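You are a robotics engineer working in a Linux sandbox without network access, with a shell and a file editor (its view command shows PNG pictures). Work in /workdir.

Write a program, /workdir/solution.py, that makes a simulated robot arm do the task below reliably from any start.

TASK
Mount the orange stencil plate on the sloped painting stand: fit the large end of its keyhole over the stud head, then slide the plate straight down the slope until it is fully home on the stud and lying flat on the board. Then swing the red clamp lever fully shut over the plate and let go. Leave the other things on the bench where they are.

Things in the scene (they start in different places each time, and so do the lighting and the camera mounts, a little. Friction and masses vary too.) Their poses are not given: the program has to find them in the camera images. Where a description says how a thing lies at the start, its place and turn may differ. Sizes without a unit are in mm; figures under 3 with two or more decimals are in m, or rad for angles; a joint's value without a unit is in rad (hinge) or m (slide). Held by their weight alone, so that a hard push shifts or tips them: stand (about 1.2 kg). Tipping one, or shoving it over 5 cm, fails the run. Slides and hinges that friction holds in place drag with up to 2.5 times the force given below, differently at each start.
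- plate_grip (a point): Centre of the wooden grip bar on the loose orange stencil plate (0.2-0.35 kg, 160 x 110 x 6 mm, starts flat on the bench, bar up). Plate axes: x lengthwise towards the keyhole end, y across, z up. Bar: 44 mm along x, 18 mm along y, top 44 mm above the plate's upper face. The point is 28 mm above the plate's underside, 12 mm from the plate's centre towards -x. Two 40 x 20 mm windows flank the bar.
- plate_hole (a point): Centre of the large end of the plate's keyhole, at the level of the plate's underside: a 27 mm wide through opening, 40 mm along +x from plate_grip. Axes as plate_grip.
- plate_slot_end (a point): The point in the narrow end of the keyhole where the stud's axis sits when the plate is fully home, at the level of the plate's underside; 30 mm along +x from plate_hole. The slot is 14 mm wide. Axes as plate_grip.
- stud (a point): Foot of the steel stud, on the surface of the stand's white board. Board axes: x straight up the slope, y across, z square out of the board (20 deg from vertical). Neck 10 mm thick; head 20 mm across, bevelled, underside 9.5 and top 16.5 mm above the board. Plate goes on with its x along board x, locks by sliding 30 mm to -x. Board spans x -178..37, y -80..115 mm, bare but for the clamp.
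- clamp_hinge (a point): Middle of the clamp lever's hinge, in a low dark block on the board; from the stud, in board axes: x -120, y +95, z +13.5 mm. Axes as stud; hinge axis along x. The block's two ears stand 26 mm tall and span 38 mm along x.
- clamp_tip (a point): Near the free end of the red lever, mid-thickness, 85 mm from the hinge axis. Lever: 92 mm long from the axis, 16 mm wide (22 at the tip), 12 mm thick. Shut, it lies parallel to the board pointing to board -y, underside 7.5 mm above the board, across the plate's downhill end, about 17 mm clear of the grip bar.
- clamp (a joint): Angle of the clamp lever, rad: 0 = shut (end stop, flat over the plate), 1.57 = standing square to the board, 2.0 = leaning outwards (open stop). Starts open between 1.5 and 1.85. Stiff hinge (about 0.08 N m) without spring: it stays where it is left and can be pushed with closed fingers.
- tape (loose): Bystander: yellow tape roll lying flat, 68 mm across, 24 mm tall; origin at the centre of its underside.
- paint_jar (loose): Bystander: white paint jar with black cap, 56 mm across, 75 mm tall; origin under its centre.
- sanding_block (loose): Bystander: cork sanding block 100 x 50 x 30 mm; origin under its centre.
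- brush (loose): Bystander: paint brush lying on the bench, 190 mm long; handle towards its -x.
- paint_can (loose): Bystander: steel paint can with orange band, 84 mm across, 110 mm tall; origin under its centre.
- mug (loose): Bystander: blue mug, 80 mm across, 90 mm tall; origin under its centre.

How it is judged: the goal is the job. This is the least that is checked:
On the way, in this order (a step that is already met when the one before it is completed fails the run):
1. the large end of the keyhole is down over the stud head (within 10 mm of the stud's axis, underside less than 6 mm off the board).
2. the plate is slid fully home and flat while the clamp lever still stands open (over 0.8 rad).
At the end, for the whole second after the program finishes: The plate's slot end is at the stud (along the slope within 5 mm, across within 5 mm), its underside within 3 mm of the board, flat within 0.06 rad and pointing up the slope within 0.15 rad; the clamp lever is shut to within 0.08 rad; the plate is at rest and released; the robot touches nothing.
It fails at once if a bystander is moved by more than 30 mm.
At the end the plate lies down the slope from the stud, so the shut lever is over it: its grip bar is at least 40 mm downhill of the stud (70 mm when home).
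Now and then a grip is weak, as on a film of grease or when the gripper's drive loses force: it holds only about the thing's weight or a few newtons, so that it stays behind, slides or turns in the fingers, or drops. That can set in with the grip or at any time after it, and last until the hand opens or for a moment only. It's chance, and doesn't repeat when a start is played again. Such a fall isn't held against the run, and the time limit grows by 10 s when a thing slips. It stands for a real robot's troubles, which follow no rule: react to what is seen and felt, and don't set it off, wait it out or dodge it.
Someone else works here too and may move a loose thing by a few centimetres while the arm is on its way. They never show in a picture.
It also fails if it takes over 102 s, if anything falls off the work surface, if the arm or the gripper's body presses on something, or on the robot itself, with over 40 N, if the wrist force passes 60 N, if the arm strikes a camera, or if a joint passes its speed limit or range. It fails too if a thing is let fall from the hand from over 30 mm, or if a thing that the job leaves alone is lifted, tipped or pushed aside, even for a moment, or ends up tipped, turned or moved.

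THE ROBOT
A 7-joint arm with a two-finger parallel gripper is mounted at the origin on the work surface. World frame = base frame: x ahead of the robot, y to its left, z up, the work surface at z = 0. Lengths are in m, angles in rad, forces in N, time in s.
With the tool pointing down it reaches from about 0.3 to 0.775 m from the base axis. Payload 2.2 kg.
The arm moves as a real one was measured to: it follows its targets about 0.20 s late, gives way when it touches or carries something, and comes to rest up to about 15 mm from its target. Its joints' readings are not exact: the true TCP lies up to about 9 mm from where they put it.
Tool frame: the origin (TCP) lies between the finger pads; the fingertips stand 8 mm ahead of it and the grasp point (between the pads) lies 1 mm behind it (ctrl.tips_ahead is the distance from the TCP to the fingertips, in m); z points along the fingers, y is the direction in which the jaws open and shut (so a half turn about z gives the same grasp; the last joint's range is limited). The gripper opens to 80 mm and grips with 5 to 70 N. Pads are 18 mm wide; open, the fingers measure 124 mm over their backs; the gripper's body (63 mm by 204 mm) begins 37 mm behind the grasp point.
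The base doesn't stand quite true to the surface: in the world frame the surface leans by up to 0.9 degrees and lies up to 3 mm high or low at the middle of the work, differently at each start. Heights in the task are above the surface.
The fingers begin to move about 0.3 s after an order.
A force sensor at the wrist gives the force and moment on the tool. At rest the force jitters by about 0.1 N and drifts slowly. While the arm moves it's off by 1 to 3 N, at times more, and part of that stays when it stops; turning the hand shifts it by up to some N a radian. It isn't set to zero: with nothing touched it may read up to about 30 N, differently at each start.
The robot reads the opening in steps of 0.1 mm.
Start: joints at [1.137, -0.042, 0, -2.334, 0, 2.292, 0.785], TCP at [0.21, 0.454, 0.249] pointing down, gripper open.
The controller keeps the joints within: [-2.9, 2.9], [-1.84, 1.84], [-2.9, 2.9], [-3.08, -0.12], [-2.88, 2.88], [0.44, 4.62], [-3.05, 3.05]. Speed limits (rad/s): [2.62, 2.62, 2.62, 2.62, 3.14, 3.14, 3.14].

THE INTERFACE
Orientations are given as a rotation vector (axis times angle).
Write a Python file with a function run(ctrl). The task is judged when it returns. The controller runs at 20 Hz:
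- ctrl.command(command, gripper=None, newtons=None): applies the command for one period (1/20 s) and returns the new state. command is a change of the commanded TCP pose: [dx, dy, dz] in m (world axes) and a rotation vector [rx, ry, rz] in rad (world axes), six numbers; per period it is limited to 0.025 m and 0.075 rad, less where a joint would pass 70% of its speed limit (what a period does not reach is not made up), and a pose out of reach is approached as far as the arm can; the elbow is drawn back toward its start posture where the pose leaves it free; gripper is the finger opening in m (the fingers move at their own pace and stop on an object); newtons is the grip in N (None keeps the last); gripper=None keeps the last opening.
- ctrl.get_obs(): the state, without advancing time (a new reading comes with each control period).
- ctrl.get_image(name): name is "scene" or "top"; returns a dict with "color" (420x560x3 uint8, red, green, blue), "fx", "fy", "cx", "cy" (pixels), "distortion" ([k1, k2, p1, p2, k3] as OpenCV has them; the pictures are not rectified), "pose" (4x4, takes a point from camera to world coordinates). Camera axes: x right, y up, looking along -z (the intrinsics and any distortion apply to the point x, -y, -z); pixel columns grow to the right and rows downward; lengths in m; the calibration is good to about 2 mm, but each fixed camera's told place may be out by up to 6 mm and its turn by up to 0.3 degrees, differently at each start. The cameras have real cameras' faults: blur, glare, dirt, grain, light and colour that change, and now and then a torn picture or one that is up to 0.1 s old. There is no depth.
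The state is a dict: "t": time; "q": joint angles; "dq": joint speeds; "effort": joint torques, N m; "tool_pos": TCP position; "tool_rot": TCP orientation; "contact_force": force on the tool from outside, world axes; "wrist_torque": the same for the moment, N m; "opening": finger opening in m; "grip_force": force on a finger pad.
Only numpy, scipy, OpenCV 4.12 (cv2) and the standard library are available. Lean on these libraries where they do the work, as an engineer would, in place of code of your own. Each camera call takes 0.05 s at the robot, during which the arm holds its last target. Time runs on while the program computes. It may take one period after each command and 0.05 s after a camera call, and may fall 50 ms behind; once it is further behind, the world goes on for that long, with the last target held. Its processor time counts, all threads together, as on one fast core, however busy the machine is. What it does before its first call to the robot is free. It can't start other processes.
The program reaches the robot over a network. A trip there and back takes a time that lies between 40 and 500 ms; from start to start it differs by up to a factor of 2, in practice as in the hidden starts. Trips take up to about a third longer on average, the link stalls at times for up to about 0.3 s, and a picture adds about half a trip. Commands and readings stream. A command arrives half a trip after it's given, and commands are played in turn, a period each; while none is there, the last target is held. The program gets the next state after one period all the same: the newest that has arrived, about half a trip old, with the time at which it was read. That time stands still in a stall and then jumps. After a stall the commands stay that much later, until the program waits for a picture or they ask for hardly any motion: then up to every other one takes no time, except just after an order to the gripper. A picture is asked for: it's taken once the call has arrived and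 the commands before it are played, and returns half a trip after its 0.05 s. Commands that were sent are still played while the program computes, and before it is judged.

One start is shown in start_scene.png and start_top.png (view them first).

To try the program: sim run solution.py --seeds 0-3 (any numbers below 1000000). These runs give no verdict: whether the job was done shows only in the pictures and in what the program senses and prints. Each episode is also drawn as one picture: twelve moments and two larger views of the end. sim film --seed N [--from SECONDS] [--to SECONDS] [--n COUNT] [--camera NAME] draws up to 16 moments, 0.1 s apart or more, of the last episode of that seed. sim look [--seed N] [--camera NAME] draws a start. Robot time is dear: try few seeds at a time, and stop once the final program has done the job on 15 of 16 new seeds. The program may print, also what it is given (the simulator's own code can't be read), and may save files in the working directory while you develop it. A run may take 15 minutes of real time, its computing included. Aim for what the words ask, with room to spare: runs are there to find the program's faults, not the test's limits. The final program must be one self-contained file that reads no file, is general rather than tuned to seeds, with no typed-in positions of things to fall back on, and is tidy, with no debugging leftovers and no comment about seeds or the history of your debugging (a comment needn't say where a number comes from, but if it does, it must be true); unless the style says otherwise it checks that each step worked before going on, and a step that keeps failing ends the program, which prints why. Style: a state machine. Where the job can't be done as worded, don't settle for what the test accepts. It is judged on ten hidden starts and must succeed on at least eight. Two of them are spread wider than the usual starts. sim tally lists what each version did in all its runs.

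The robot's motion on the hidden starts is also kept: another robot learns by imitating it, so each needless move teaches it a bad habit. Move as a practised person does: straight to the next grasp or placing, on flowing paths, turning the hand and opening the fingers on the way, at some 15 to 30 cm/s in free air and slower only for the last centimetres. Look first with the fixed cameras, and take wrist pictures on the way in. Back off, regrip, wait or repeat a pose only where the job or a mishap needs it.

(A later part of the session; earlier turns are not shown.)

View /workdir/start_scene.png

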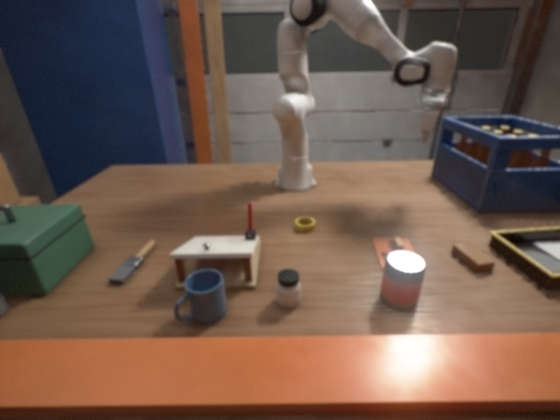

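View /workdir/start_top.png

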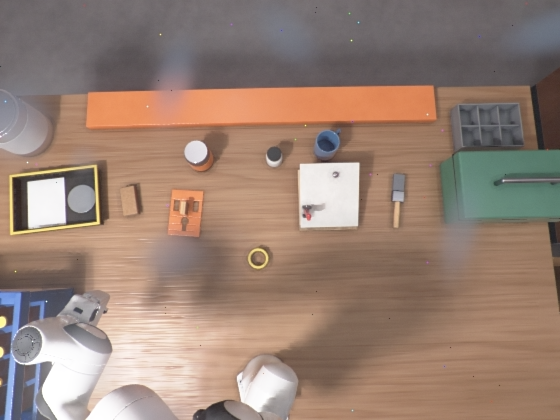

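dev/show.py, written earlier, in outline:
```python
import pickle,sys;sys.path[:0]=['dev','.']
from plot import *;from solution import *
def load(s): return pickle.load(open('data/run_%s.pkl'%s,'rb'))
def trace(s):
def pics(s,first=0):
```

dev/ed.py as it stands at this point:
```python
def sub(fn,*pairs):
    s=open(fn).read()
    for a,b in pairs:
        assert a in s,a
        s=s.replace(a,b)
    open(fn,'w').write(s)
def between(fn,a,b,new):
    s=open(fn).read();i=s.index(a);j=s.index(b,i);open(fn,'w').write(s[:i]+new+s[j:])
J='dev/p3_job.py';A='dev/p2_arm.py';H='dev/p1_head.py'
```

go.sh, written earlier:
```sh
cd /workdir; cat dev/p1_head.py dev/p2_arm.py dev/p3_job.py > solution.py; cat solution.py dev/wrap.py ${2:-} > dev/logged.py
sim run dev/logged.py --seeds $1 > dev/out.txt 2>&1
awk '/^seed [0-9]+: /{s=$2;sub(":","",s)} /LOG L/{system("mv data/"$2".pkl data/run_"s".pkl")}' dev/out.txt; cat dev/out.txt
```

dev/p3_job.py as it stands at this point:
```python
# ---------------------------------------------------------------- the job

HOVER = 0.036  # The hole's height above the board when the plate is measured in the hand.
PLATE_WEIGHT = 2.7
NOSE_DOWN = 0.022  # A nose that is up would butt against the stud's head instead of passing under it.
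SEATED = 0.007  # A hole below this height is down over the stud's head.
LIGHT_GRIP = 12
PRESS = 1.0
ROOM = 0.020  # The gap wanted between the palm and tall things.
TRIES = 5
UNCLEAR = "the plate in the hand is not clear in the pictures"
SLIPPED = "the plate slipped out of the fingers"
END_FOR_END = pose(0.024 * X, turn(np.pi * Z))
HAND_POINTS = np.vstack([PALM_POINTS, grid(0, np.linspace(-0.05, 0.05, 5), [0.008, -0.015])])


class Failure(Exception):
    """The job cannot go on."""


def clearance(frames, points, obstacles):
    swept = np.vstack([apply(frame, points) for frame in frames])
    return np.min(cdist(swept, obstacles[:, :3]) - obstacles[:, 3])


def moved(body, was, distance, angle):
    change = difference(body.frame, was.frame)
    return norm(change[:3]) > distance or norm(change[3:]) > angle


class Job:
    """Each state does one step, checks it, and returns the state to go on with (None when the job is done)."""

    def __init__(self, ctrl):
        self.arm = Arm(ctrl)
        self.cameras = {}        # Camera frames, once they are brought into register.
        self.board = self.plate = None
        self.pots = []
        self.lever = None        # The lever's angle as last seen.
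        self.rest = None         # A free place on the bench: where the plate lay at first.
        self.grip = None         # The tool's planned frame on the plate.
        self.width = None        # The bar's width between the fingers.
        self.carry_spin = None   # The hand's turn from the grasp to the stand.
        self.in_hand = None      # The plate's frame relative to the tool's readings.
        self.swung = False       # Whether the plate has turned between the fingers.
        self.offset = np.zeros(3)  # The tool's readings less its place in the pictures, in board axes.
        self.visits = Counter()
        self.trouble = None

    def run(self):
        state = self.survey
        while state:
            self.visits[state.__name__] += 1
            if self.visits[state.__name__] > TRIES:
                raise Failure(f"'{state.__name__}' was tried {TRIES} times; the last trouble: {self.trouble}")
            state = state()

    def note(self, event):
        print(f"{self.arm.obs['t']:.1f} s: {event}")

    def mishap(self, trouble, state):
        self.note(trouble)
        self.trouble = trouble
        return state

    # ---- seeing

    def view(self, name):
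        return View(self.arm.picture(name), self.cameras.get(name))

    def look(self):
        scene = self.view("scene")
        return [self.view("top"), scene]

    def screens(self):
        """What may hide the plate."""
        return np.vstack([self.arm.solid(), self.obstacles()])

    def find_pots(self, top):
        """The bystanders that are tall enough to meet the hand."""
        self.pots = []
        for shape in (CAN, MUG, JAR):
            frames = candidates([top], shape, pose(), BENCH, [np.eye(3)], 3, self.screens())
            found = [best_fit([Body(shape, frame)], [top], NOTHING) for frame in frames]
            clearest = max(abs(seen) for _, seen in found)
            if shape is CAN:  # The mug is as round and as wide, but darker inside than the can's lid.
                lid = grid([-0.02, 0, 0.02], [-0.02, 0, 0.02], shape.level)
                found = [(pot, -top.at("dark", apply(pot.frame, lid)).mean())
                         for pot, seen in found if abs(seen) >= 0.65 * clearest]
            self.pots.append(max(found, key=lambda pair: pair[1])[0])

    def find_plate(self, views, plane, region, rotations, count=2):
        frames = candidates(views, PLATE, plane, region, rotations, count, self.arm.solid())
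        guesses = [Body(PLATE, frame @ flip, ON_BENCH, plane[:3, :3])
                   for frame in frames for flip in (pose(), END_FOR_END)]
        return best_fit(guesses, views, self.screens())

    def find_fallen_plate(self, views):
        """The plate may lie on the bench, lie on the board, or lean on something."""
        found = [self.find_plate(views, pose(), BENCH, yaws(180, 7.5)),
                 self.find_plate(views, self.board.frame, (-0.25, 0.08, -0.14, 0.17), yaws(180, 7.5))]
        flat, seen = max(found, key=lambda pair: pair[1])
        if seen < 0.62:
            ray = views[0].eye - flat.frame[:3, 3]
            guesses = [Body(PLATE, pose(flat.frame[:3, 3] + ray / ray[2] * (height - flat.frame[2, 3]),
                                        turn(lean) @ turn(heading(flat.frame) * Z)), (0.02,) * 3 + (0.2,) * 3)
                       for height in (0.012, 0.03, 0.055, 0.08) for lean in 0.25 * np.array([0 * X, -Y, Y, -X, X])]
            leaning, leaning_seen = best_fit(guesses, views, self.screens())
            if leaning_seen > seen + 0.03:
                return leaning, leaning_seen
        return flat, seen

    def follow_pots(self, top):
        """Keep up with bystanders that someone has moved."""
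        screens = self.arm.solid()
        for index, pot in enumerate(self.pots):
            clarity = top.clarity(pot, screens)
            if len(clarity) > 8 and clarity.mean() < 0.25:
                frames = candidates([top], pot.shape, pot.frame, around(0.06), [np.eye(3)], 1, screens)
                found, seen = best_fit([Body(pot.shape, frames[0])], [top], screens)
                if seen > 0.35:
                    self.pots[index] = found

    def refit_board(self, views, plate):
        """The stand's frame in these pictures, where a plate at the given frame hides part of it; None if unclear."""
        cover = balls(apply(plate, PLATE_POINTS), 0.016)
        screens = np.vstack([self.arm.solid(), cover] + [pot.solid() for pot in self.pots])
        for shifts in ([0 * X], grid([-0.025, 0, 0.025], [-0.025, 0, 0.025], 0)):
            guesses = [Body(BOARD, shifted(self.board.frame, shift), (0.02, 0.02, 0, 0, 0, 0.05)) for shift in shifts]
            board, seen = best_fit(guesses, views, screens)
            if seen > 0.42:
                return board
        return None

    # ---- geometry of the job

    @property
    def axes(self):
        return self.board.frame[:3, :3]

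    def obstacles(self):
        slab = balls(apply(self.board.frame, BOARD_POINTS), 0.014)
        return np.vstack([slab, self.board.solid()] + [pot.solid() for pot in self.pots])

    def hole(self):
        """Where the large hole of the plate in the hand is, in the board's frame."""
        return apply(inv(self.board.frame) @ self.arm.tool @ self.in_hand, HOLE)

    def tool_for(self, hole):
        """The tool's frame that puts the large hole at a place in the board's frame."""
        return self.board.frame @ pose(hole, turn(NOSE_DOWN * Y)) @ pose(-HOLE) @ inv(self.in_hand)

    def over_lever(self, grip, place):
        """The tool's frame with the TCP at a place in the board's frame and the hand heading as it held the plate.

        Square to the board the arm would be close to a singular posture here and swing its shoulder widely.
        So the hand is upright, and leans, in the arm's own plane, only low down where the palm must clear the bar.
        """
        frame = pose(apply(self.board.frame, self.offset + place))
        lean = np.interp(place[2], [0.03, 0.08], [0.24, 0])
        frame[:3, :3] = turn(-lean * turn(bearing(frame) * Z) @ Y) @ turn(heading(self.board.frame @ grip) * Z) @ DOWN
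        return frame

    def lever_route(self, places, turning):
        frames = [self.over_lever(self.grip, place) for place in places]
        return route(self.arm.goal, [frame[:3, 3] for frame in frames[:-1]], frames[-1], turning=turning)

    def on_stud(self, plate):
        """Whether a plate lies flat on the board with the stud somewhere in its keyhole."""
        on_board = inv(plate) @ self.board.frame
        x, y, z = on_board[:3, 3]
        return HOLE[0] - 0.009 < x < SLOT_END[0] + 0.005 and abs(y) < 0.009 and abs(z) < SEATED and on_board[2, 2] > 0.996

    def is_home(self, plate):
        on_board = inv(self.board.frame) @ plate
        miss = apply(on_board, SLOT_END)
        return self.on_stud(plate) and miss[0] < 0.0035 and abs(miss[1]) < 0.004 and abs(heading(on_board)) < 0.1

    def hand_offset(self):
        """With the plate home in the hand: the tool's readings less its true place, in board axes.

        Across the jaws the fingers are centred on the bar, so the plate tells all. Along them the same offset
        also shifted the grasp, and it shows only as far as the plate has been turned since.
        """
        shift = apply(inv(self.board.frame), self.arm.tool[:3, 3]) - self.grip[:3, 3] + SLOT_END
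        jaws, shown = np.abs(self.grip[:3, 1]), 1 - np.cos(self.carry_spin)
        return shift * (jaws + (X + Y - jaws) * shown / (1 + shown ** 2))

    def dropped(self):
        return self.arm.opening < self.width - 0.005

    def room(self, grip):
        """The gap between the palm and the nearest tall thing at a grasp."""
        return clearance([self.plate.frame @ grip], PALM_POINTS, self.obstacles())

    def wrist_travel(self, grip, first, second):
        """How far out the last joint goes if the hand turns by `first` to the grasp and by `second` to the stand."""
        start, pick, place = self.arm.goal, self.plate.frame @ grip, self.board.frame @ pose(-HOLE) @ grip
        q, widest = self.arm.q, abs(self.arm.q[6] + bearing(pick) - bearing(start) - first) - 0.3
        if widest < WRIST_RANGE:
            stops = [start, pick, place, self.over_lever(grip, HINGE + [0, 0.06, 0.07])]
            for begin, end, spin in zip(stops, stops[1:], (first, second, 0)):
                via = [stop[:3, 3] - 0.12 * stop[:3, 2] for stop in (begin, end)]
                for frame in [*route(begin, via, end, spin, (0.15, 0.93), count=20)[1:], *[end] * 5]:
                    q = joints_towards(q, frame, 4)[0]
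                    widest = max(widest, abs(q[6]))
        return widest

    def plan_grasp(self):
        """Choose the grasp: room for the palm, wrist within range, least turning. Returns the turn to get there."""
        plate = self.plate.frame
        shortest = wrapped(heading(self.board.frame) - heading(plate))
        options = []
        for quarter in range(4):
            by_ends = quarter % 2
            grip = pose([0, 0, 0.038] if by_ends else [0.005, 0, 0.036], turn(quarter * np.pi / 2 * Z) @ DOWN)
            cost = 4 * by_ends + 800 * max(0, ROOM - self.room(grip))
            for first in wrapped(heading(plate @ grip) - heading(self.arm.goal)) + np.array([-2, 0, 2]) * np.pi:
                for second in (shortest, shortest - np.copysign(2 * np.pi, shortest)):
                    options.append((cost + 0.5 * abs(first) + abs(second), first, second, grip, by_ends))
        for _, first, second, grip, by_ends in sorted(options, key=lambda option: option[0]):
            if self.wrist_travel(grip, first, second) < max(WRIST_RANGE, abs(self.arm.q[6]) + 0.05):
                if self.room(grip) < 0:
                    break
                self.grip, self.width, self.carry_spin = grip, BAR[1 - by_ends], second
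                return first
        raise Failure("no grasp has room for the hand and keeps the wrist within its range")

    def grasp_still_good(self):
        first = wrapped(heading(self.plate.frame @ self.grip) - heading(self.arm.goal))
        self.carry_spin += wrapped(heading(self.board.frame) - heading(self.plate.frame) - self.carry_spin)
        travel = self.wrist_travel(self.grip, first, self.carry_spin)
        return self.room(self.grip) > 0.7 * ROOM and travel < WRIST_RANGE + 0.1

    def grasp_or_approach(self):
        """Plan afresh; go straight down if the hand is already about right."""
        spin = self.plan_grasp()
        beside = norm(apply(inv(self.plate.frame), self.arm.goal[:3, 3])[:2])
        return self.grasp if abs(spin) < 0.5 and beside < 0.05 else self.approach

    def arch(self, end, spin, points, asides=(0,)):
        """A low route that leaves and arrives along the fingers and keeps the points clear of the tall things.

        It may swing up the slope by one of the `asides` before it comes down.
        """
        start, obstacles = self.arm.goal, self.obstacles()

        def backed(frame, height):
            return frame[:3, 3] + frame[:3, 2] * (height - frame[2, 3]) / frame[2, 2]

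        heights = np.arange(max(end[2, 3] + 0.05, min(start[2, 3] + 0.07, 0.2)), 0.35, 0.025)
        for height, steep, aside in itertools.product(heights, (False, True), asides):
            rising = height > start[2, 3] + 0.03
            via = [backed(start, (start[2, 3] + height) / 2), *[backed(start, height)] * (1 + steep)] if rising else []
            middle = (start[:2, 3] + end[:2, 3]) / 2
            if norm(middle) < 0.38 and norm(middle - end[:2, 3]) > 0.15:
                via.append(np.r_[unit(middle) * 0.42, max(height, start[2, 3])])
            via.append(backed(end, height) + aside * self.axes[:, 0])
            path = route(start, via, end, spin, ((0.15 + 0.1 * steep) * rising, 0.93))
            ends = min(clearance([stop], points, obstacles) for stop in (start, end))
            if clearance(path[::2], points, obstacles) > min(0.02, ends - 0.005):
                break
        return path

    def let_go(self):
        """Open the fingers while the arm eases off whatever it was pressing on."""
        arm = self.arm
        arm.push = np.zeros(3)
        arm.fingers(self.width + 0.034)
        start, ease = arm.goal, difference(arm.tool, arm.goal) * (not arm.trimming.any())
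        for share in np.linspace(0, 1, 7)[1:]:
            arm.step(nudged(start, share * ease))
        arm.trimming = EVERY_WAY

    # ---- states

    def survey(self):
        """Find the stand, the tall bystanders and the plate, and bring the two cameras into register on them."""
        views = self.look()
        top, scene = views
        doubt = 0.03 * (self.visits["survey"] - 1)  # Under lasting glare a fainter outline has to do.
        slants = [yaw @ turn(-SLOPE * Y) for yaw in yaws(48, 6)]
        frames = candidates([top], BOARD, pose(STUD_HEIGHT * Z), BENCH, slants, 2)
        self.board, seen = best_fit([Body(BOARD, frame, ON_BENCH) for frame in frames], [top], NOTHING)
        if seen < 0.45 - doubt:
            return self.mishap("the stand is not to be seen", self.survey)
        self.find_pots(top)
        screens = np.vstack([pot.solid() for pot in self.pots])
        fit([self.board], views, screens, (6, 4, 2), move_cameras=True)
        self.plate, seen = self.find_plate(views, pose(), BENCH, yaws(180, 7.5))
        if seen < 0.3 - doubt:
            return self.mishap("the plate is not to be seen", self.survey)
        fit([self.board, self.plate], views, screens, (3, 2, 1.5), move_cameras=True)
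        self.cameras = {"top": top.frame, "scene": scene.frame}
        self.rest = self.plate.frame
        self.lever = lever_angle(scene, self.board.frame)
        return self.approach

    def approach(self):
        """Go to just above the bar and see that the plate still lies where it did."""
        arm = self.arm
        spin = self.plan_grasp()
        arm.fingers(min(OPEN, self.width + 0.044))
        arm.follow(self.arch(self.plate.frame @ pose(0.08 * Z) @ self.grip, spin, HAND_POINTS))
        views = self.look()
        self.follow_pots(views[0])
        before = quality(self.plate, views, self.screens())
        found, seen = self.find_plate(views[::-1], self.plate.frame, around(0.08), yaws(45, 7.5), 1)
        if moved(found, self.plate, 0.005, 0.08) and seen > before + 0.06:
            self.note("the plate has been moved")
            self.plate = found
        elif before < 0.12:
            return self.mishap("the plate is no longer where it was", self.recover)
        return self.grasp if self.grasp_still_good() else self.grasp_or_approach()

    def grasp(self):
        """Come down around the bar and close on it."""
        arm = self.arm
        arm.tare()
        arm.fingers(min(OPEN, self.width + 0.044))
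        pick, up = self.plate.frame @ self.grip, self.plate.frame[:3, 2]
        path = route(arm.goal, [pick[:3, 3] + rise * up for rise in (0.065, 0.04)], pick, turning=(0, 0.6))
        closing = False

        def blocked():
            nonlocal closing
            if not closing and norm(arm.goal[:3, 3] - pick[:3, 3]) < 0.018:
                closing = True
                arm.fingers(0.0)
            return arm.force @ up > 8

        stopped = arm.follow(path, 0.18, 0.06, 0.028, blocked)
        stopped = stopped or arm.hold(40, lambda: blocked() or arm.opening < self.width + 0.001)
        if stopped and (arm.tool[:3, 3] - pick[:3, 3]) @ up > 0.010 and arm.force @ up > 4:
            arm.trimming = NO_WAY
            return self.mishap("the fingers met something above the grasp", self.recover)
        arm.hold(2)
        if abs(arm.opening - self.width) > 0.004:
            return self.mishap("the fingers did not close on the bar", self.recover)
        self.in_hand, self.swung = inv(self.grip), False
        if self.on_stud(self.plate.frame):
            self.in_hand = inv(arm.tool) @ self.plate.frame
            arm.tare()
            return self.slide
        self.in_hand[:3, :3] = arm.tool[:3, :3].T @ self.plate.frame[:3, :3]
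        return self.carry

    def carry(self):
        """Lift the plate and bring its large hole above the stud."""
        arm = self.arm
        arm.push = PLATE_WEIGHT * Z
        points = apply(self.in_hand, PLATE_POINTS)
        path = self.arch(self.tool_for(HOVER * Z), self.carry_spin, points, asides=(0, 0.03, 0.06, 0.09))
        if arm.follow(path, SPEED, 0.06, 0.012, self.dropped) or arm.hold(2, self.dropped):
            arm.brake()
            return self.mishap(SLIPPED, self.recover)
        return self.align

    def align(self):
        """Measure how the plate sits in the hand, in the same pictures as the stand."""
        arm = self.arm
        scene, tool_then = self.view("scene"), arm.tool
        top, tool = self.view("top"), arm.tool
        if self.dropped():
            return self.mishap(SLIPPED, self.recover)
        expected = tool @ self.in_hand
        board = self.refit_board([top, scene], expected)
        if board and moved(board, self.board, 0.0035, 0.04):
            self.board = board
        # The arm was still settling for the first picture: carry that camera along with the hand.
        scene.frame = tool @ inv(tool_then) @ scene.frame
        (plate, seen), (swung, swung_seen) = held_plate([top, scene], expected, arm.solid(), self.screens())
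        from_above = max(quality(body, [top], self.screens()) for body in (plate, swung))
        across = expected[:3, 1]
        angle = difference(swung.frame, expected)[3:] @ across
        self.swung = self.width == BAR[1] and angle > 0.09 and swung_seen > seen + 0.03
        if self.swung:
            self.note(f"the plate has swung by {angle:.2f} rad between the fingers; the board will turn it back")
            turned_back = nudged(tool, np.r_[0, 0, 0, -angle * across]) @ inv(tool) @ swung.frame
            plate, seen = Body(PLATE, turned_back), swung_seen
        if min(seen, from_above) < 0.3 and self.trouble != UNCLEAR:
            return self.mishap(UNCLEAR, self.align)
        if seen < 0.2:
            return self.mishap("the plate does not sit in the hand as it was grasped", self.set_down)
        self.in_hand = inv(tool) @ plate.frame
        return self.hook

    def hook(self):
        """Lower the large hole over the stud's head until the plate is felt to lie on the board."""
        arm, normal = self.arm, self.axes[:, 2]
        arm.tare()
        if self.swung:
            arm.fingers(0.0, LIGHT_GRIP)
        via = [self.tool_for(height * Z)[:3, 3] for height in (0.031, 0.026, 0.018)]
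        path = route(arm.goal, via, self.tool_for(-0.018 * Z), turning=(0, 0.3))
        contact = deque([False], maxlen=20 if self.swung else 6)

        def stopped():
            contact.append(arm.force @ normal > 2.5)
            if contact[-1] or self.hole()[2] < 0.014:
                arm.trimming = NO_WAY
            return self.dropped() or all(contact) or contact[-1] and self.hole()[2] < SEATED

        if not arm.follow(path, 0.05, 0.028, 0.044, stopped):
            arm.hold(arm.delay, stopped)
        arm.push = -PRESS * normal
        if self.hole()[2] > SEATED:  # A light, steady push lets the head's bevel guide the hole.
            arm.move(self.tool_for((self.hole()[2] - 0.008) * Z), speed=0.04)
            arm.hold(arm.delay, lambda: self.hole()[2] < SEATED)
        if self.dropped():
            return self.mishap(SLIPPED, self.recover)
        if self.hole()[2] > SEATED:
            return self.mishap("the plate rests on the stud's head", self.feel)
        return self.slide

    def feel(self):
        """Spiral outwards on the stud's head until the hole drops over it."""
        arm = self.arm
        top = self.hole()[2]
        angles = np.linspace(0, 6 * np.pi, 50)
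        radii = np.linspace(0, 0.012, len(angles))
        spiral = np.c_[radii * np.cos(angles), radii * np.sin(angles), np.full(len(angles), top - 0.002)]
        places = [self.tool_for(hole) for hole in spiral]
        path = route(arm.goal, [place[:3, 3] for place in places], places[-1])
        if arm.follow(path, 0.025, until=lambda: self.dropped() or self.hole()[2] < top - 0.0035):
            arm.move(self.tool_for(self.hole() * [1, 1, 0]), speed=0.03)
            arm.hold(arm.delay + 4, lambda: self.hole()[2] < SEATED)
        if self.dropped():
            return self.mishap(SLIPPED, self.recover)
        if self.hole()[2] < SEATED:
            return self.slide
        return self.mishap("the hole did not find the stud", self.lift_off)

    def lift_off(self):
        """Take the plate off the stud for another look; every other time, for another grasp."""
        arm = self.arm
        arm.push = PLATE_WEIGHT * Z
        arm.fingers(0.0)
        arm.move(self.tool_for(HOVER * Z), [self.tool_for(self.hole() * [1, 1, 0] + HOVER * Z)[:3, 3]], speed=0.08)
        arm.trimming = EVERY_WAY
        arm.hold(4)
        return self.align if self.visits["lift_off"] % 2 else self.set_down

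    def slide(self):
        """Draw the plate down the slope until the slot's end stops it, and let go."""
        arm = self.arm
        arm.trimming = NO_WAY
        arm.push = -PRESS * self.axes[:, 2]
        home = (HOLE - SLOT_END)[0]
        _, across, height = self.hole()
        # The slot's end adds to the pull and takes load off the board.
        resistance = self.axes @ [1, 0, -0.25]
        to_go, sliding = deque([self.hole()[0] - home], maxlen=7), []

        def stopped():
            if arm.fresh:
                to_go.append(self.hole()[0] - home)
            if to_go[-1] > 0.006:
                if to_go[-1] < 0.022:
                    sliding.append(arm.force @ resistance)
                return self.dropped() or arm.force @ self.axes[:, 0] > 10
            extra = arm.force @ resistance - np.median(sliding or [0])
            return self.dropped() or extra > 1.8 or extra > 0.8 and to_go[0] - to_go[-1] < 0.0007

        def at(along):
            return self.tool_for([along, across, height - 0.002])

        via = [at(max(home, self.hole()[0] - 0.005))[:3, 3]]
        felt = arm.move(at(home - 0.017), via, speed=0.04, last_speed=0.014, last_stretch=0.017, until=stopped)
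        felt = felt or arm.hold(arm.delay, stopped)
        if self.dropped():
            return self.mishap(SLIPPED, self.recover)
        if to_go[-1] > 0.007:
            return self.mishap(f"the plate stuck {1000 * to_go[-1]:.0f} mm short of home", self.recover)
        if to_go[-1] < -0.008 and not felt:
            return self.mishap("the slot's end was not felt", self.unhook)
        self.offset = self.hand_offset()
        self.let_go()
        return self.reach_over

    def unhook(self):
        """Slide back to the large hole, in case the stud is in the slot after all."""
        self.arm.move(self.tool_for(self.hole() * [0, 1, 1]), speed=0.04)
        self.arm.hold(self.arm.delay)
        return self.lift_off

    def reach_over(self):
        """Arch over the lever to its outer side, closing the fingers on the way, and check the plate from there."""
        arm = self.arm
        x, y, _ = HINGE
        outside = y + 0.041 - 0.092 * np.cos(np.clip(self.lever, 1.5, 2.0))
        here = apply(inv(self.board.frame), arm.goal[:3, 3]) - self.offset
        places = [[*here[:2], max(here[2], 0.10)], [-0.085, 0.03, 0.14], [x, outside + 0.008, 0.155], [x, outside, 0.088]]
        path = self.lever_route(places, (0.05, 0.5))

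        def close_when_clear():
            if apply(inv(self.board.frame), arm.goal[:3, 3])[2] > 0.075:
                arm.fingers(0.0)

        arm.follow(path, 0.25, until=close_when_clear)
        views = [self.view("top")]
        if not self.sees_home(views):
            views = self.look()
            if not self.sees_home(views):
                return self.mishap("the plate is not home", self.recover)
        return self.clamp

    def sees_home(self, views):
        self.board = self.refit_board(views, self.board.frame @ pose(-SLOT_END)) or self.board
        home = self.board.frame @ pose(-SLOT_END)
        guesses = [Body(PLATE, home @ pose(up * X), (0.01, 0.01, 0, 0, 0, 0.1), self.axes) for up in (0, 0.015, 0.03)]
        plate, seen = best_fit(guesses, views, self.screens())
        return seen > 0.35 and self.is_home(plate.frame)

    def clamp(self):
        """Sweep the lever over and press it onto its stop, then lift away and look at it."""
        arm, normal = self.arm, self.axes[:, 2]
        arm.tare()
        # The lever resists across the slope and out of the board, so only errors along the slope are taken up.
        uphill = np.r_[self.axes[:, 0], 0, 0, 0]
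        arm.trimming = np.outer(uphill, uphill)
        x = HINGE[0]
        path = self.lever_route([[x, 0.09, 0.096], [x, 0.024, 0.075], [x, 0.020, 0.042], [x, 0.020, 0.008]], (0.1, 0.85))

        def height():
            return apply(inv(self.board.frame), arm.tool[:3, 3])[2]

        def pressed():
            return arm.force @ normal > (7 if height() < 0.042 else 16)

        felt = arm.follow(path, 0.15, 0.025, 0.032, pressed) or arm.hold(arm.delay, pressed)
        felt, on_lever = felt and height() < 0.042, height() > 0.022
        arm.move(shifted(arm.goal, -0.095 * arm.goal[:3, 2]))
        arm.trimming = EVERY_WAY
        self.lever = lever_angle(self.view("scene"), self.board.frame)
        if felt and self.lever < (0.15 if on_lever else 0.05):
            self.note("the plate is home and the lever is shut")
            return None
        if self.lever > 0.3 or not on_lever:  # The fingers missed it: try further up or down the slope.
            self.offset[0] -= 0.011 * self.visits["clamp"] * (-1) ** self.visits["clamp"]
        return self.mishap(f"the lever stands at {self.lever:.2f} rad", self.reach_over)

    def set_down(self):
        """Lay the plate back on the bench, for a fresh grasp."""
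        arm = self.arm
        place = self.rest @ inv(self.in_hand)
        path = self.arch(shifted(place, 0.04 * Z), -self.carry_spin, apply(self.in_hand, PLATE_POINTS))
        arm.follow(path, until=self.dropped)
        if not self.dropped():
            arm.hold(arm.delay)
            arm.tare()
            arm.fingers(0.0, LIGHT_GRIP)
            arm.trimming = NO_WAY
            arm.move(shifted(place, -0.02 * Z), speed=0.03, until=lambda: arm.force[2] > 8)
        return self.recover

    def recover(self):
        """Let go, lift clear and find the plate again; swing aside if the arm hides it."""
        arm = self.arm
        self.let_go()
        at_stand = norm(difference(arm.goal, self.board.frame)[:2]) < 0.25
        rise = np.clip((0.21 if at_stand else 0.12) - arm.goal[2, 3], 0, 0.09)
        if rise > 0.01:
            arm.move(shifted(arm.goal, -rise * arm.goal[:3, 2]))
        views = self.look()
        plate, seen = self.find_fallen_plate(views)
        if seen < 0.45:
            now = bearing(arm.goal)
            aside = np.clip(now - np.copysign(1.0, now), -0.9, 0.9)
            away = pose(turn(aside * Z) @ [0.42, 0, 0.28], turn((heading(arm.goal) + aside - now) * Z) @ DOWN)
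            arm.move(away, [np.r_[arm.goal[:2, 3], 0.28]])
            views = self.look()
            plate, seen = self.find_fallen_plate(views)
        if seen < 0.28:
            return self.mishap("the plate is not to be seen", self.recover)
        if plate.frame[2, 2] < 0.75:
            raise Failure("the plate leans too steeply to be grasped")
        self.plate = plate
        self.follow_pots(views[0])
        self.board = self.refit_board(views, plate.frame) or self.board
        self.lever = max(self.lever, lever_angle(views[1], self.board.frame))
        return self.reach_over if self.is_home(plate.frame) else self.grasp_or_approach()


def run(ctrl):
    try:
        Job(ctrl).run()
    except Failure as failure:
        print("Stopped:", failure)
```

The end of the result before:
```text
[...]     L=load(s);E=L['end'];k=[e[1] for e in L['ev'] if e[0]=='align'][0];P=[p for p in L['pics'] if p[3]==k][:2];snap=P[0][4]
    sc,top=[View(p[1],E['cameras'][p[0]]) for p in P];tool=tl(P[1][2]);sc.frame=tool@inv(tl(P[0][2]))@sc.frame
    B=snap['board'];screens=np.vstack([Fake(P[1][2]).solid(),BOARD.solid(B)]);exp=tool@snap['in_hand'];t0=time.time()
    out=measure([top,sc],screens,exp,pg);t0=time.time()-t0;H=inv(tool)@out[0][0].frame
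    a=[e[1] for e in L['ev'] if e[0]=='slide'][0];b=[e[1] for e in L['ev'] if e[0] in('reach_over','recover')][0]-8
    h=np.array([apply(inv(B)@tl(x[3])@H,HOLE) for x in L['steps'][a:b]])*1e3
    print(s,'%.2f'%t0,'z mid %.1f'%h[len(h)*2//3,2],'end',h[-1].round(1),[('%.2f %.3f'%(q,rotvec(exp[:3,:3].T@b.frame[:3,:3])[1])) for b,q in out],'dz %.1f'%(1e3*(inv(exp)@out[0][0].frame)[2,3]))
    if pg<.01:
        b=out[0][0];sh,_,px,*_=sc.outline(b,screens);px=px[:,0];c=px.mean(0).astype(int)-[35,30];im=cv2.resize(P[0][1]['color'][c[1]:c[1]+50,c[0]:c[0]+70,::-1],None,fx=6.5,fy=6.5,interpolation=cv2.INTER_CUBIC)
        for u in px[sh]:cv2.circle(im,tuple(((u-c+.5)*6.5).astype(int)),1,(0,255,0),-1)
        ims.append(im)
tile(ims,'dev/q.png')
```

```bash
cd /workdir && cat > /tmp/ov.py <<'E'
import sys;sys.path[:0]=['dev','.']
from show import *
np.set_printoptions(precision=4,suppress=True,linewidth=200)
class Fake(Arm):
    def __init__(s,o): s.obs=o
s=sys.argv[1]
L=load(s);E=L['end'];ims=[]
for p in L['pics']:
    if p[4]['board'] is not None: print(p[0],round(p[2]['t'],1),difference(p[4]['board'],E['board']))
for k in [e[1] for e in L['ev'] if e[0]=='align']:
    P=[p for p in L['pics'] if p[3]==k][:2];snap=P[0][4]
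    sc,top=[View(p[1],E['cameras'][p[0]]) for p in P];a0,a1=Fake(P[0][2]),Fake(P[1][2]);tool=a1.tool;sc.frame=tool@inv(a0.tool)@sc.frame
    B=snap['board'];screens=np.vstack([a1.solid(),BOARD.solid(B)]);exp=tool@snap['in_hand']
    (b,q),_=held_plate([top,sc],exp,a1.solid(),screens)
    truth=Body(PLATE,shifted(tool@E['in_hand'],B[:3,:3]@[0.014,0.005,0.005]))
    print(q,quality(truth,[top],screens),quality(truth,[sc],screens),top.eye,sc.eye)
    for v,p in ((top,P[1]),(sc,P[0])):
        c=v.project(b.frame[None,:3,3].copy())[0][0].astype(int)-[45,40];im=cv2.resize(p[1]['color'][c[1]:c[1]+70,c[0]:c[0]+90,::-1],None,fx=9,fy=9,interpolation=cv2.INTER_CUBIC)
        for body,col in ((b,(0,255,0)),(truth,(255,0,0)),(Body(BOARD,B),(255,0,255))):
            sh,_,px,*_=v.outline(body,screens)
            for u,h in zip(px[:,0],sh):cv2.circle(im,tuple(((u-c+.5)*9).astype(int)),3 if h else 1,col,-1)
        ims.append(im)
tile(ims,'dev/q.png',2)
E
python /tmp/ov.py 103
```

View /workdir/dev/q.png

```text
scene 3.9 [-0.0002 -0.0008  0.      0.     -0.     -0.0032]
top 4.3 [-0.0002 -0.0008  0.      0.     -0.     -0.0032]
scene 11.1 [-0.0002 -0.0008  0.      0.     -0.     -0.0032]
top 11.5 [-0.0002 -0.0008  0.      0.     -0.     -0.0032]
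scene 21.7 [ 0.0124  0.0002  0.      0.     -0.     -0.0049]
top 22.1 [ 0.0124  0.0002  0.      0.     -0.     -0.0049]
top 35.5 [ 0.0124  0.0002  0.      0.     -0.     -0.0049]
scene 39.1 [0. 0. 0. 0. 0. 0.]
0.4231594162295429 0.13599962121463996 0.37190215541834265 [ 0.3265 -0.0458  1.2887] [ 1.2516 -0.049   0.5081]
0.4454807373853299 0.14338890128266013 0.4084438062354286 [ 0.3265 -0.0458  1.2887] [ 1.2517 -0.048   0.5079]
```

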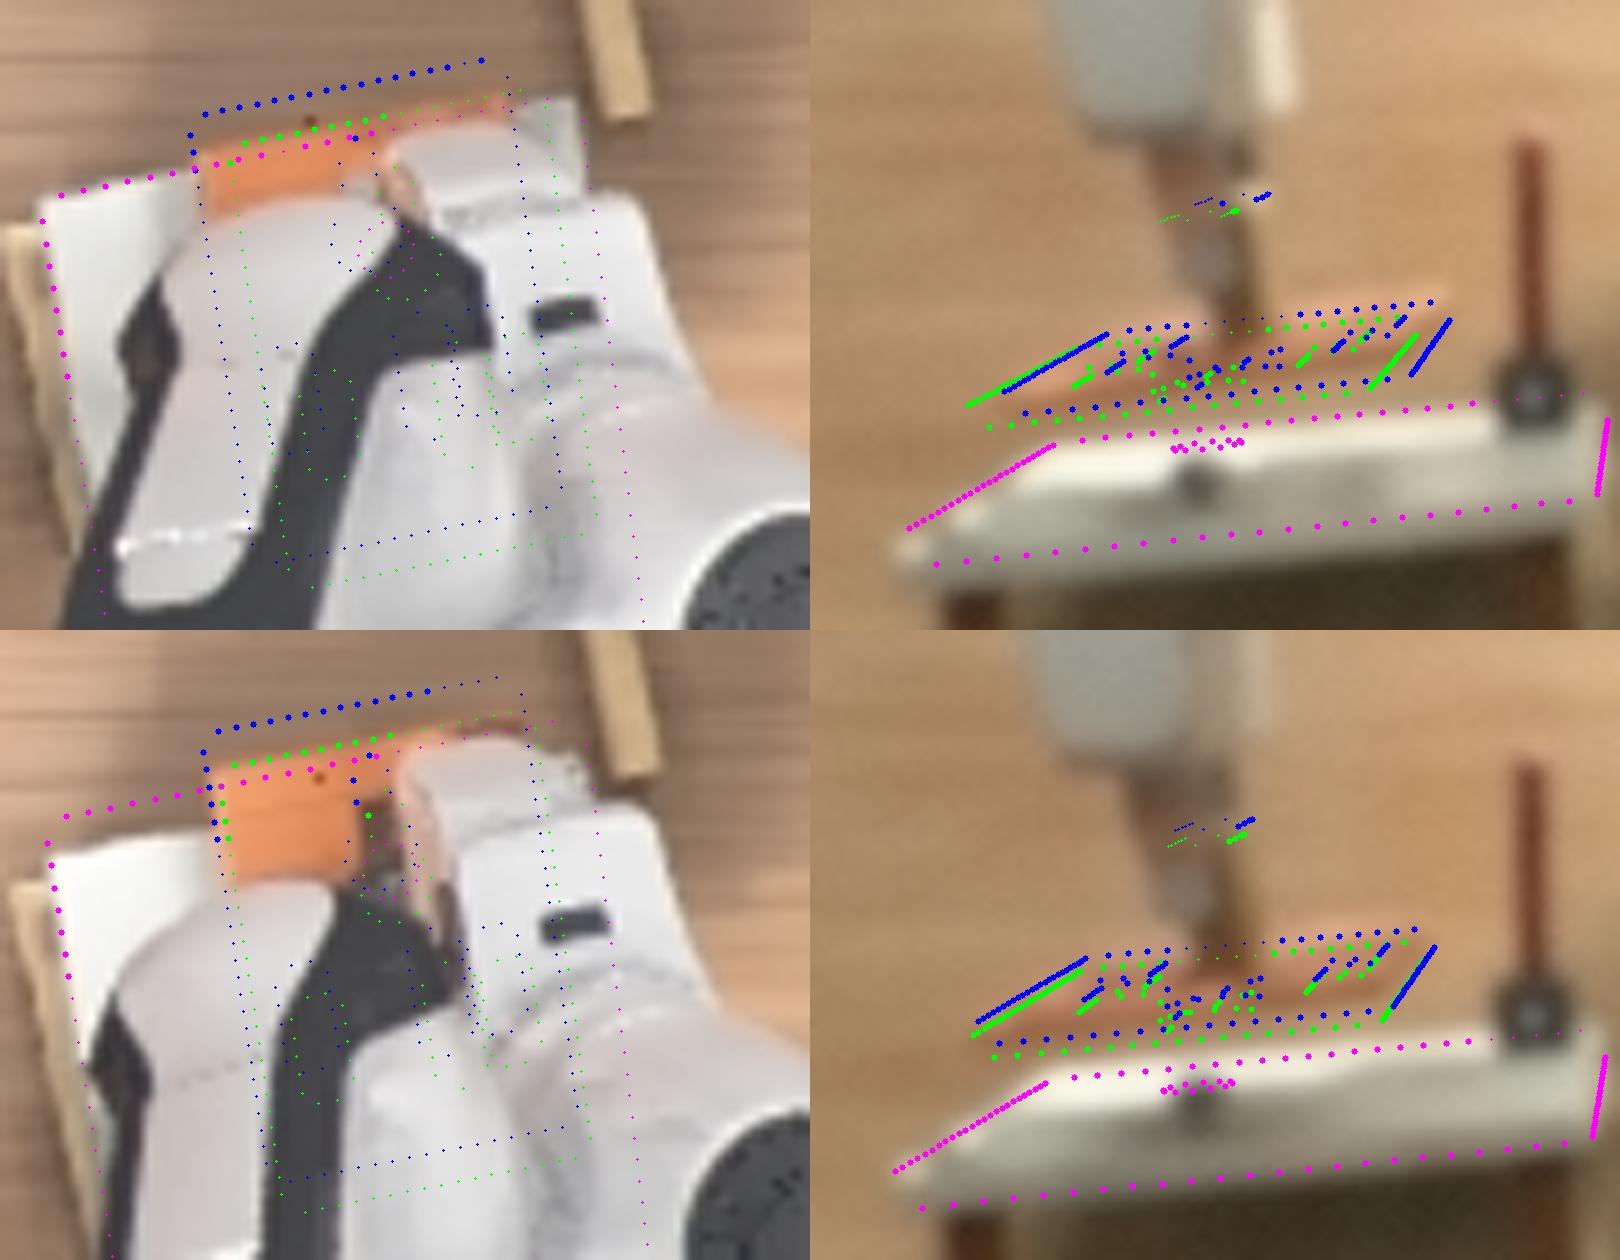

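```bash
cd /workdir && cat > /tmp/br.py <<'E'
import sys;sys.path[:0]=['dev','.']
from show import *
np.set_printoptions(precision=1,suppress=True,linewidth=200)
class Fake(Arm):
    def __init__(s,o): s.obs=o
for s in [*range(16,41),103]:
  L=load(s);E=L['end']
  for k in [e[1] for e in L['ev'] if e[0]=='align']:
    P=[p for p in L['pics'] if p[3]==k][:2];snap=P[0][4]
    sc,top=[View(p[1],E['cameras'][p[0]]) for p in P];a1=Fake(P[1][2]);tool=a1.tool
    B=snap['board'];exp=tool@snap['in_hand']
    screens=np.vstack([a1.solid(),balls(apply(exp,PLATE_POINTS),0.016)]+[sh.solid(f) for sh,f in zip((CAN,MUG,JAR),snap['pots'])])
    old=Body(BOARD,B);V=[top,sc];o=''
    for shifts in ([0 * X], grid([-0.025, 0, 0.025], [-0.025, 0, 0.025], 0)):
        b,q=best_fit([Body(BOARD, shifted(B, d), (0.02, 0.02, 0, 0, 0, 0.05)) for d in shifts],V,screens)
        o+=' | %.2f (%.2f %.2f) %s'%(q,quality(b,[top],screens),quality(b,[sc],screens),difference(b.frame,B)[:2]*1e3)
    print(s,'n',[len(v.clarity(old,screens)) for v in V],'old %.2f (%.2f %.2f)'%(quality(old,V,screens),quality(old,[top],screens),quality(old,[sc],screens)),o)
E
python /tmp/br.py
```

```text
16 n [20, 61] old 0.68 (0.59 0.62)  | 0.68 (0.58 0.62) [ 0.4 -0.1] | 0.68 (0.58 0.62) [ 0.8 -0.1]
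17 n [21, 78] old 0.67 (0.63 0.61)  | 0.67 (0.64 0.61) [-1.1 -0.1] | 0.68 (0.64 0.61) [-0.8 -0. ]
18 n [23, 74] old 0.57 (0.59 0.50)  | 0.58 (0.58 0.51) [1.4 0.2] | 0.60 (0.57 0.54) [ 4. -1.]
19 n [23, 65] old 0.68 (0.59 0.62)  | 0.68 (0.60 0.62) [-0.1 -0.1] | 0.68 (0.60 0.62) [-0.2 -0. ]
20 n [13, 60] old 0.55 (0.52 0.49)  | 0.57 (0.52 0.51) [ 1.4 -0.4] | 0.58 (0.51 0.53) [ 4.6 -1.2]
21 n [38, 68] old 0.75 (0.74 0.66)  | 0.73 (0.73 0.64) [0.8 0. ] | 0.73 (0.73 0.64) [0.8 0. ]
22 n [23, 49] old 0.79 (0.61 0.75)  | 0.79 (0.60 0.75) [0.4 0.1] | 0.79 (0.60 0.75) [ 0.4 -0.1]
23 n [18, 53] old 0.69 (0.54 0.65)  | 0.68 (0.54 0.64) [0.5 0.1] | 0.68 (0.54 0.64) [ 0.3 -0. ]
24 n [13, 56] old 0.73 (0.51 0.69)  | 0.73 (0.51 0.69) [-0.4  0.1] | 0.73 (0.53 0.69) [-0.4 -0.1]
25 n [31, 64] old 0.68 (0.60 0.63)  | 0.68 (0.60 0.63) [ 0.2 -0.2] | 0.68 (0.60 0.63) [ 0.2 -0.2]
26 n [25, 63] old 0.71 (0.66 0.63)  | 0.71 (0.65 0.64) [ 1.  -0.5] | 0.72 (0.63 0.66) [ 2.9 -0.1]
27 n [24, 57] old 0.78 (0.61 0.75)  | 0.78 (0.61 0.75) [0.1 0.2] | 0.78 (0.61 0.75) [0.1 0.3]
28 n [36, 68] old 0.76 (0.66 0.72)  | 0.76 (0.67 0.72) [-0.  0.] | 0.76 (0.67 0.72) [-0.1 -0. ]
29 n [36, 63] old 0.75 (0.65 0.71)  | 0.76 (0.65 0.72) [-0.3 -1. ] | 0.76 (0.65 0.72) [-0.3 -0.9]
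30 n [31, 63] old 0.81 (0.70 0.76)  | 0.81 (0.70 0.76) [-0.2  0. ] | 0.81 (0.70 0.76) [-0.2  0. ]
31 n [11, 67] old 0.46 (0.42 0.41)  | 0.47 (0.43 0.42) [ 2.3 -0.9] | 0.47 (0.43 0.42) [ 2.3 -0.9]
32 n [21, 60] old 0.73 (0.52 0.72)  | 0.73 (0.52 0.72) [0. 0.] | 0.73 (0.52 0.72) [0. 0.]
33 n [24, 60] old 0.67 (0.66 0.58)  | 0.69 (0.63 0.63) [ 1.3 -0.2] | 0.69 (0.62 0.63) [ 1.7 -0.3]
34 n [21, 68] old 0.74 (0.59 0.70)  | 0.73 (0.59 0.70) [0.9 0.1] | 0.74 (0.59 0.70) [0.8 0. ]
35 n [12, 75] old 0.62 (0.51 0.58)  | 0.62 (0.51 0.58) [0.3 0.2] | 0.62 (0.51 0.58) [0.3 0.2]
36 n [23, 78] old 0.76 (0.64 0.72)  | 0.76 (0.64 0.72) [0.3 0. ] | 0.76 (0.64 0.72) [0.3 0.1]
37 n [12, 65] old 0.58 (0.50 0.52)  | 0.58 (0.50 0.52) [0.5 0.2] | 0.58 (0.50 0.52) [-1.3  0.8]
37 n [26, 61] old 0.65 (0.64 0.56)  | 0.64 (0.64 0.56) [0.4 0.6] | 0.65 (0.64 0.56) [0.1 0.5]
37 n [11, 69] old 0.54 (0.48 0.49)  | 0.53 (0.50 0.47) [0.6 0.1] | 0.54 (0.48 0.49) [-0.4  0.4]
38 n [33, 64] old 0.77 (0.64 0.74)  | 0.77 (0.64 0.74) [ 0.  -0.6] | 0.77 (0.65 0.74) [-0.  -0.4]
39 n [19, 57] old 0.68 (0.44 0.69)  | 0.69 (0.45 0.69) [-0.  -0.6] | 0.69 (0.45 0.69) [-0.1 -0.6]
40 n [22, 69] old 0.67 (0.62 0.60)  | 0.65 (0.57 0.59) [1.  1.2] | 0.65 (0.58 0.59) [1. 1.]
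103 n [14, 76] old 0.63 (0.52 0.59)  | 0.55 (0.25 0.58) [12.5  0.9] | 0.61 (0.46 0.58) [-1.9  3.1]
103 n [14, 69] old 0.56 (0.16 0.61)  | 0.51 (0.25 0.53) [3.  0.1] | 0.66 (0.50 0.62) [-11.9   0.4]
```

```bash
cd /workdir && cat > /tmp/hp.py <<'E'
import sys,time;sys.path[:0]=['dev','.']
from show import *
np.set_printoptions(precision=1,suppress=True,linewidth=200)
class Fake(Arm):
    def __init__(s,o): s.obs=o
def held2(views, expected, arm, screens):
    top, axes = views[0], expected[:3, :3]
    frames = candidates([top], PLATE, expected, around(0.036), [np.eye(3)], 1, arm) + [expected]
    in_plane = [Body(PLATE, frame, (0.012, 0.012, 0, 0, 0, 0.02), axes) for frame in frames]
    from_above = best_fit(in_plane, [top], screens)[0]
    ray = unit(top.eye - apply(from_above.frame, HOLE))
    give = (0.012, 0.012, 0.012, 0.006, 0.008, 0.02)
    G=[Body(PLATE, shifted(from_above.frame@pose(y*Y), rise * ray), give, axes) for y in (-.009,0,.009) for rise in (-0.016, -0.007, 0.002, 0.011)]
    r=best_fit([best_fit(G, views, screens, (3, 2))[0]], views, screens, (2, 1.5, 1.5))
    return r,G,from_above
for s in [*range(16,41),103]:
  L=load(s);E=L['end']
  ks=[e[1] for e in L['ev'] if e[0]=='align']
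  for k in (ks if s==103 else ks[-1:]):
    P=[p for p in L['pics'] if p[3]==k][:2];snap=P[0][4]
    sc,top=[View(p[1],E['cameras'][p[0]]) for p in P];a0,a1=Fake(P[0][2]),Fake(P[1][2]);tool=a1.tool;sc.frame=tool@inv(a0.tool)@sc.frame
    B=E['board'] if s==103 else snap['board'];exp=tool@snap['in_hand'];screens=np.vstack([a1.solid(),BOARD.solid(B)])
    b=[e[1] for e in L['ev'] if e[0]=='reach_over'][0]-8
    T=inv(B)@Fake(L['steps'][b][3]).tool@inv(tool)
    err=lambda f:apply(T@f,SLOT_END)*1e3
    (p,q),_=held_plate([top,sc],exp,a1.solid(),screens)
    t0=time.time();(p2,q2),G,fa=held2([top,sc],exp,a1.solid(),screens);t0=time.time()-t0
    print(s,'n',len(top.clarity(p,screens)),'prior',err(exp),'old',err(p.frame),'%.2f'%q,'new',err(p2.frame),'%.2f'%q2,'%.2fs'%t0)
    if s==103:
        print('  above',err(fa.frame))
        for g in G: print('   ',err(g.frame),'%.2f %.2f %.2f'%tuple(quality(g,v,screens) for v in ([top,sc],[top],[sc])))
E
python /tmp/hp.py
```

```text
16 n 34 prior [13.3 -3.4 -1.4] old [-1.  -1.  -2.8] 0.49 new [-1.1 -0.9 -2.5] 0.49 0.08s
17 n 43 prior [ 7.2 -0.3 -6.2] old [-0.6  1.4 -1.4] 0.52 new [-0.6  1.5 -1.4] 0.52 0.09s
18 n 37 prior [ 8.2 -6.7 -0.5] old [-2.2 -0.1 -3.4] 0.55 new [-2.1 -0.1 -3.5] 0.55 0.09s
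19 n 44 prior [-4.1 -4.2  0.9] old [-1.3 -1.4 -3.7] 0.59 new [-1.3 -1.4 -3.9] 0.60 0.08s
20 n 24 prior [12.  -0.3 -3.1] old [-1.3 -2.2 -3.9] 0.51 new [-1.3 -2.3 -3.8] 0.51 0.08s
21 n 49 prior [-2.4 -5.4 -2.9] old [-2.5  1.9 -1.4] 0.58 new [-2.5  1.9 -1.4] 0.58 0.08s
22 n 39 prior [ 1.7 -5.8  7.1] old [-0.5 -1.7 -0.2] 0.57 new [-0.5 -1.6 -0.2] 0.57 0.08s
23 n 54 prior [-7.4  1.7  5.2] old [-2.6  3.1 -0.8] 0.61 new [-2.6  3.1 -0.9] 0.61 0.08s
24 n 26 prior [  1.8 -16.6   6.8] old [-0.2 -1.9  1.4] 0.59 new [-0.2 -1.9  1.5] 0.59 0.08s
25 n 39 prior [3.4 2.3 8. ] old [-1.6  2.  -0.9] 0.56 new [-1.6  2.1 -0.8] 0.56 0.08s
26 n 34 prior [13.6 -3.6 -4.1] old [-1.9  1.5 -6.1] 0.46 new [-1.9  1.5 -6.1] 0.46 0.08s
27 n 42 prior [-1.1 -2.1  5.3] old [-1.3 -1.3  0.2] 0.59 new [-1.3 -1.2  0.2] 0.59 0.08s
28 n 46 prior [-2.2 -5.1  3.6] old [-1.8  2.  -1.2] 0.60 new [-1.7  1.9 -1.2] 0.60 0.08s
29 n 50 prior [-3.8  1.9  8.6] old [-2.5  1.5  1.5] 0.57 new [-2.5  1.3  1.7] 0.58 0.09s
30 n 43 prior [29.6 -0.8 17.1] old [28.4  0.3  8.1] 0.60 new [28.4  0.2  8.1] 0.61 0.07s
31 n 34 prior [ 1.1 -1.7 13. ] old [-4.4  4.2  5.1] 0.49 new [-4.4  4.1  4.9] 0.48 0.09s
32 n 41 prior [-0.5 -6.7  5.6] old [-0.9 -1.4 -0.8] 0.61 new [-0.9 -1.5 -0.8] 0.61 0.07s
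33 n 41 prior [ 0.6 -2.  -0.4] old [-0.8  0.8 -0.8] 0.56 new [-0.9  0.8 -0.7] 0.56 0.09s
34 n 51 prior [-1.9  8.1  6. ] old [-3.1  3.7 -1. ] 0.60 new [-3.1  3.7 -1. ] 0.60 0.08s
35 n 24 prior [ 4.8 -4.  -2.9] old [-0.1 -3.5 -5.6] 0.47 new [-0.1 -3.6 -5.7] 0.47 0.08s
36 n 65 prior [-24.7  -0.6   5.1] old [-3.2  2.1 -1.6] 0.64 new [-3.2  2.1 -1.5] 0.64 0.08s
37 n 41 prior [ -9.9 -10.   -2.7] old [ 1.6 -3.5 -4.2] 0.54 new [ 1.7 -3.6 -4.1] 0.54 0.07s
38 n 45 prior [-5.1  6.1  5.4] old [-2.4  1.1  1.4] 0.60 new [-2.3  1.   1.4] 0.60 0.08s
39 n 15 prior [-5.  -4.6  7.2] old [-1.4 -0.8  1.7] 0.52 new [-1.1 -0.5  1.8] 0.53 0.08s
40 n 15 prior [13.3 -4.3 -8.8] old [ -1.1  -2.8 -12.7] 0.56 new [ -1.1  -2.8 -12.7] 0.56 0.09s
103 n 10 prior [  1.9 -12.5  -4.8] old [ -2.5 -16.4  -9.4] 0.42 new [ -2.9 -20.7 -10.7] 0.40 0.08s
  above [-1.  -5.4 -4.9]
    [ -4.2 -11.9 -17.2] 0.17 0.48 0.11
    [ -2.9 -17.7 -14.7] 0.32 0.42 0.28
    [ -2.7 -19.3 -10.8] 0.40 0.39 0.37
    [ -2.9 -20.7 -10.7] 0.40 0.39 0.37
    [ -4.3  -3.4 -17.4] 0.15 0.49 0.08
    [ -2.8  -7.6 -14.5] 0.25 0.48 0.20
    [ -2.5 -17.  -10.3] 0.41 0.42 0.38
    [-0.8 -5.7 -2.7] 0.43 0.49 0.39
    [ -3.7   9.6 -17.4] 0.20 0.38 0.15
    [ -3.5   9.2 -15.9] 0.22 0.38 0.17
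    [-1.9 -5.3 -7.5] 0.40 0.49 0.36
    [-0.6  0.4 -1.9] 0.41 0.48 0.37
103 n 15 prior [ -2.5 -16.4  -9.4] old [ -2.7  -8.2 -10.2] 0.45 new [ -2.6  -9.4 -10.5] 0.44 0.08s
  above [-2.4 -4.2 -9.5]
    [ -4.4  -6.8 -17.2] 0.22 0.56 0.14
    [ -3.2  -9.2 -13.6] 0.37 0.54 0.31
    [ -2.9 -13.8 -11.3] 0.43 0.43 0.40
    [ -2.6  -9.4 -10.5] 0.44 0.52 0.40
    [ -5.1  -5.8 -19.1] 0.17 0.56 0.08
    [ -3.8  -3.8 -14.2] 0.31 0.56 0.24
    [ -2.3  -6.1 -10.9] 0.41 0.55 0.35
    [-1.8 -4.7 -6.3] 0.46 0.55 0.41
    [ -3.7   8.7 -16.3] 0.25 0.30 0.22
    [ -3.   13.1 -14.1] 0.32 0.27 0.30
    [ -2.7  11.5 -11.8] 0.34 0.29 0.33
    [-2.  -4.4 -6.6] 0.47 0.56 0.41
```

```bash
cd /workdir && python - <<'E'
import sys
sys.path.insert(0,'dev')
from ed import *
between(J,"    def refit_board","    # ---- geometry of the job",'''    def follow_board(self, views, plate, gain=0.0):
        """Keep up with a stand that has shifted, if that fits better by `gain`; a plate at the given frame hides part."""
        cover = balls(apply(plate, PLATE_POINTS), 0.016)
        screens = np.vstack([self.arm.solid(), cover] + [pot.solid() for pot in self.pots])
        guesses = [Body(BOARD, shifted(self.board.frame, shift), (0.02, 0.02, 0, 0, 0, 0.05))
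                   for shift in grid([-0.025, 0, 0.025], [-0.025, 0, 0.025], 0)]
        board, seen = best_fit(guesses, views, screens)
        if seen > max(0.42, quality(self.board, views, screens) + gain):
            self.board = board

''')
sub(J,('''        board = self.refit_board([top, scene], expected)
        if board and moved(board, self.board, 0.0035, 0.04):
            self.board = board
''','''        self.follow_board([top, scene], expected, gain=0.05)  # The hand hides most of it here.
'''),
("self.board = self.refit_board(views, self.board.frame @ pose(-SLOT_END)) or self.board","self.follow_board(views, self.board.frame @ pose(-SLOT_END))"),
("self.board = self.refit_board(views, plate.frame) or self.board","self.follow_board(views, plate.frame)"),
('''def moved(body, was, distance, angle):
    change = difference(body.frame, was.frame)
    return norm(change[:3]) > distance or norm(change[3:]) > angle
''','''def moved(body, was):
    change = difference(body.frame, was.frame)
    return norm(change[:3]) > 0.005 or norm(change[3:]) > 0.08
'''),
("moved(found, self.plate, 0.005, 0.08)","moved(found, self.plate)"))
E
grep -n refit_board dev/p3_job.py; bash dev/go.sh 103 dev/inj_p.py; cd /workdir; python dev/mock.py | tail -40
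```

```text
seed 103: ran (23.34 s, 1.03 s of it while the program computed)
  peaks (forces smoothed over 0.04 s; joint_speed as a share of its limit): {'wrist_N': 11.58, 'joint_speed': 0.5}; upsets: ['plate was moved 18 mm at 2.8 s']
  printed:
    > 0.0 survey
    > 0.6 approach
    room [np.float64(0.138), np.float64(0.183), np.float64(0.138), np.float64(0.183)] [array([0.7721, 0.1782]), array([ 0.752 , -0.1904]), array([ 0.7085, -0.0065])] [ 0.5309  0.338  -0.0055] -1.6682262501257012
    grasp 0.044 -1.2344279626851293 1.850860238922679
    4.3 s: the plate has been moved
    > 4.3 grasp
    > 6.2 carry
    > 10.4 align
    held [-0.0039 -0.0001 -0.0031  0.0044 -0.0014 -0.0266] 0.43 [0.43, 0.4]
    held [-0.0046  0.0039 -0.0038 -0.0026  0.0819  0.0049] 0.34 [0.48, 0.29]
    > 11.4 hook
      hole [ 0.0036 -0.0054  0.0063] [ 0.6624  0.795  12.0546]
    > 13.9 slide
      hole [-0.0312 -0.0116  0.006 ] [ 5.3886 -2.1913  3.8663]
    > 16.1 reach_over
    > 18.5 clamp
    21.9 s: the plate is home and the lever is shut
    LOG L222952902
seed 103 drawn, picture: /workdir/pics/film_69_103.png
1 run
none []
b=[0.46 0.12] psi=0.24 ends=False spin=0.4 cs=-1.3 pred=1.36 q7=1.3 q3=1.97 v=[0.34, 0.51, 0.21, 0.63, 0.7] cut=28 e=5.7 h=0.19 t=27.2
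b=[ 0.65 -0.27] psi=0.09 ends=False spin=2.8 cs=-3.9 pred=2.85 q7=2.8 q3=0.31 v=[0.5, 0.28, 0.05, 0.33, 0.23] cut=0 e=5.9 h=0.2 t=20.0
b=[ 0.48 -0.27] psi=0.32 ends=True spin=-1.3 cs=2.0 pred=2.51 q7=2.46 q3=0.38 v=[0.27, 0.5, 0.06, 0.35, 0.28] cut=0 e=5.8 h=0.2 t=18.3
b=[ 0.65 -0.2 ] psi=0.1 ends=True spin=-1.4 cs=1.9 pred=1.55 q7=1.64 q3=0.3 v=[0.26, 0.5, 0.03, 0.34, 0.24] cut=0 e=5.4 h=0.25 t=17.6
h [0.19 0.19 0.25 0.3 ]
t [17.1  18.3  19.82 27.2 ]
q3 [0.28  0.51  0.731 1.97 ]
q7 [0.948 1.79  2.543 2.92 ]
[[0.33  0.33  0.04  0.35  0.27 ]
 [0.5   0.51  0.06  0.36  0.341]
 [0.5   0.52  0.21  0.63  0.7  ]]
```

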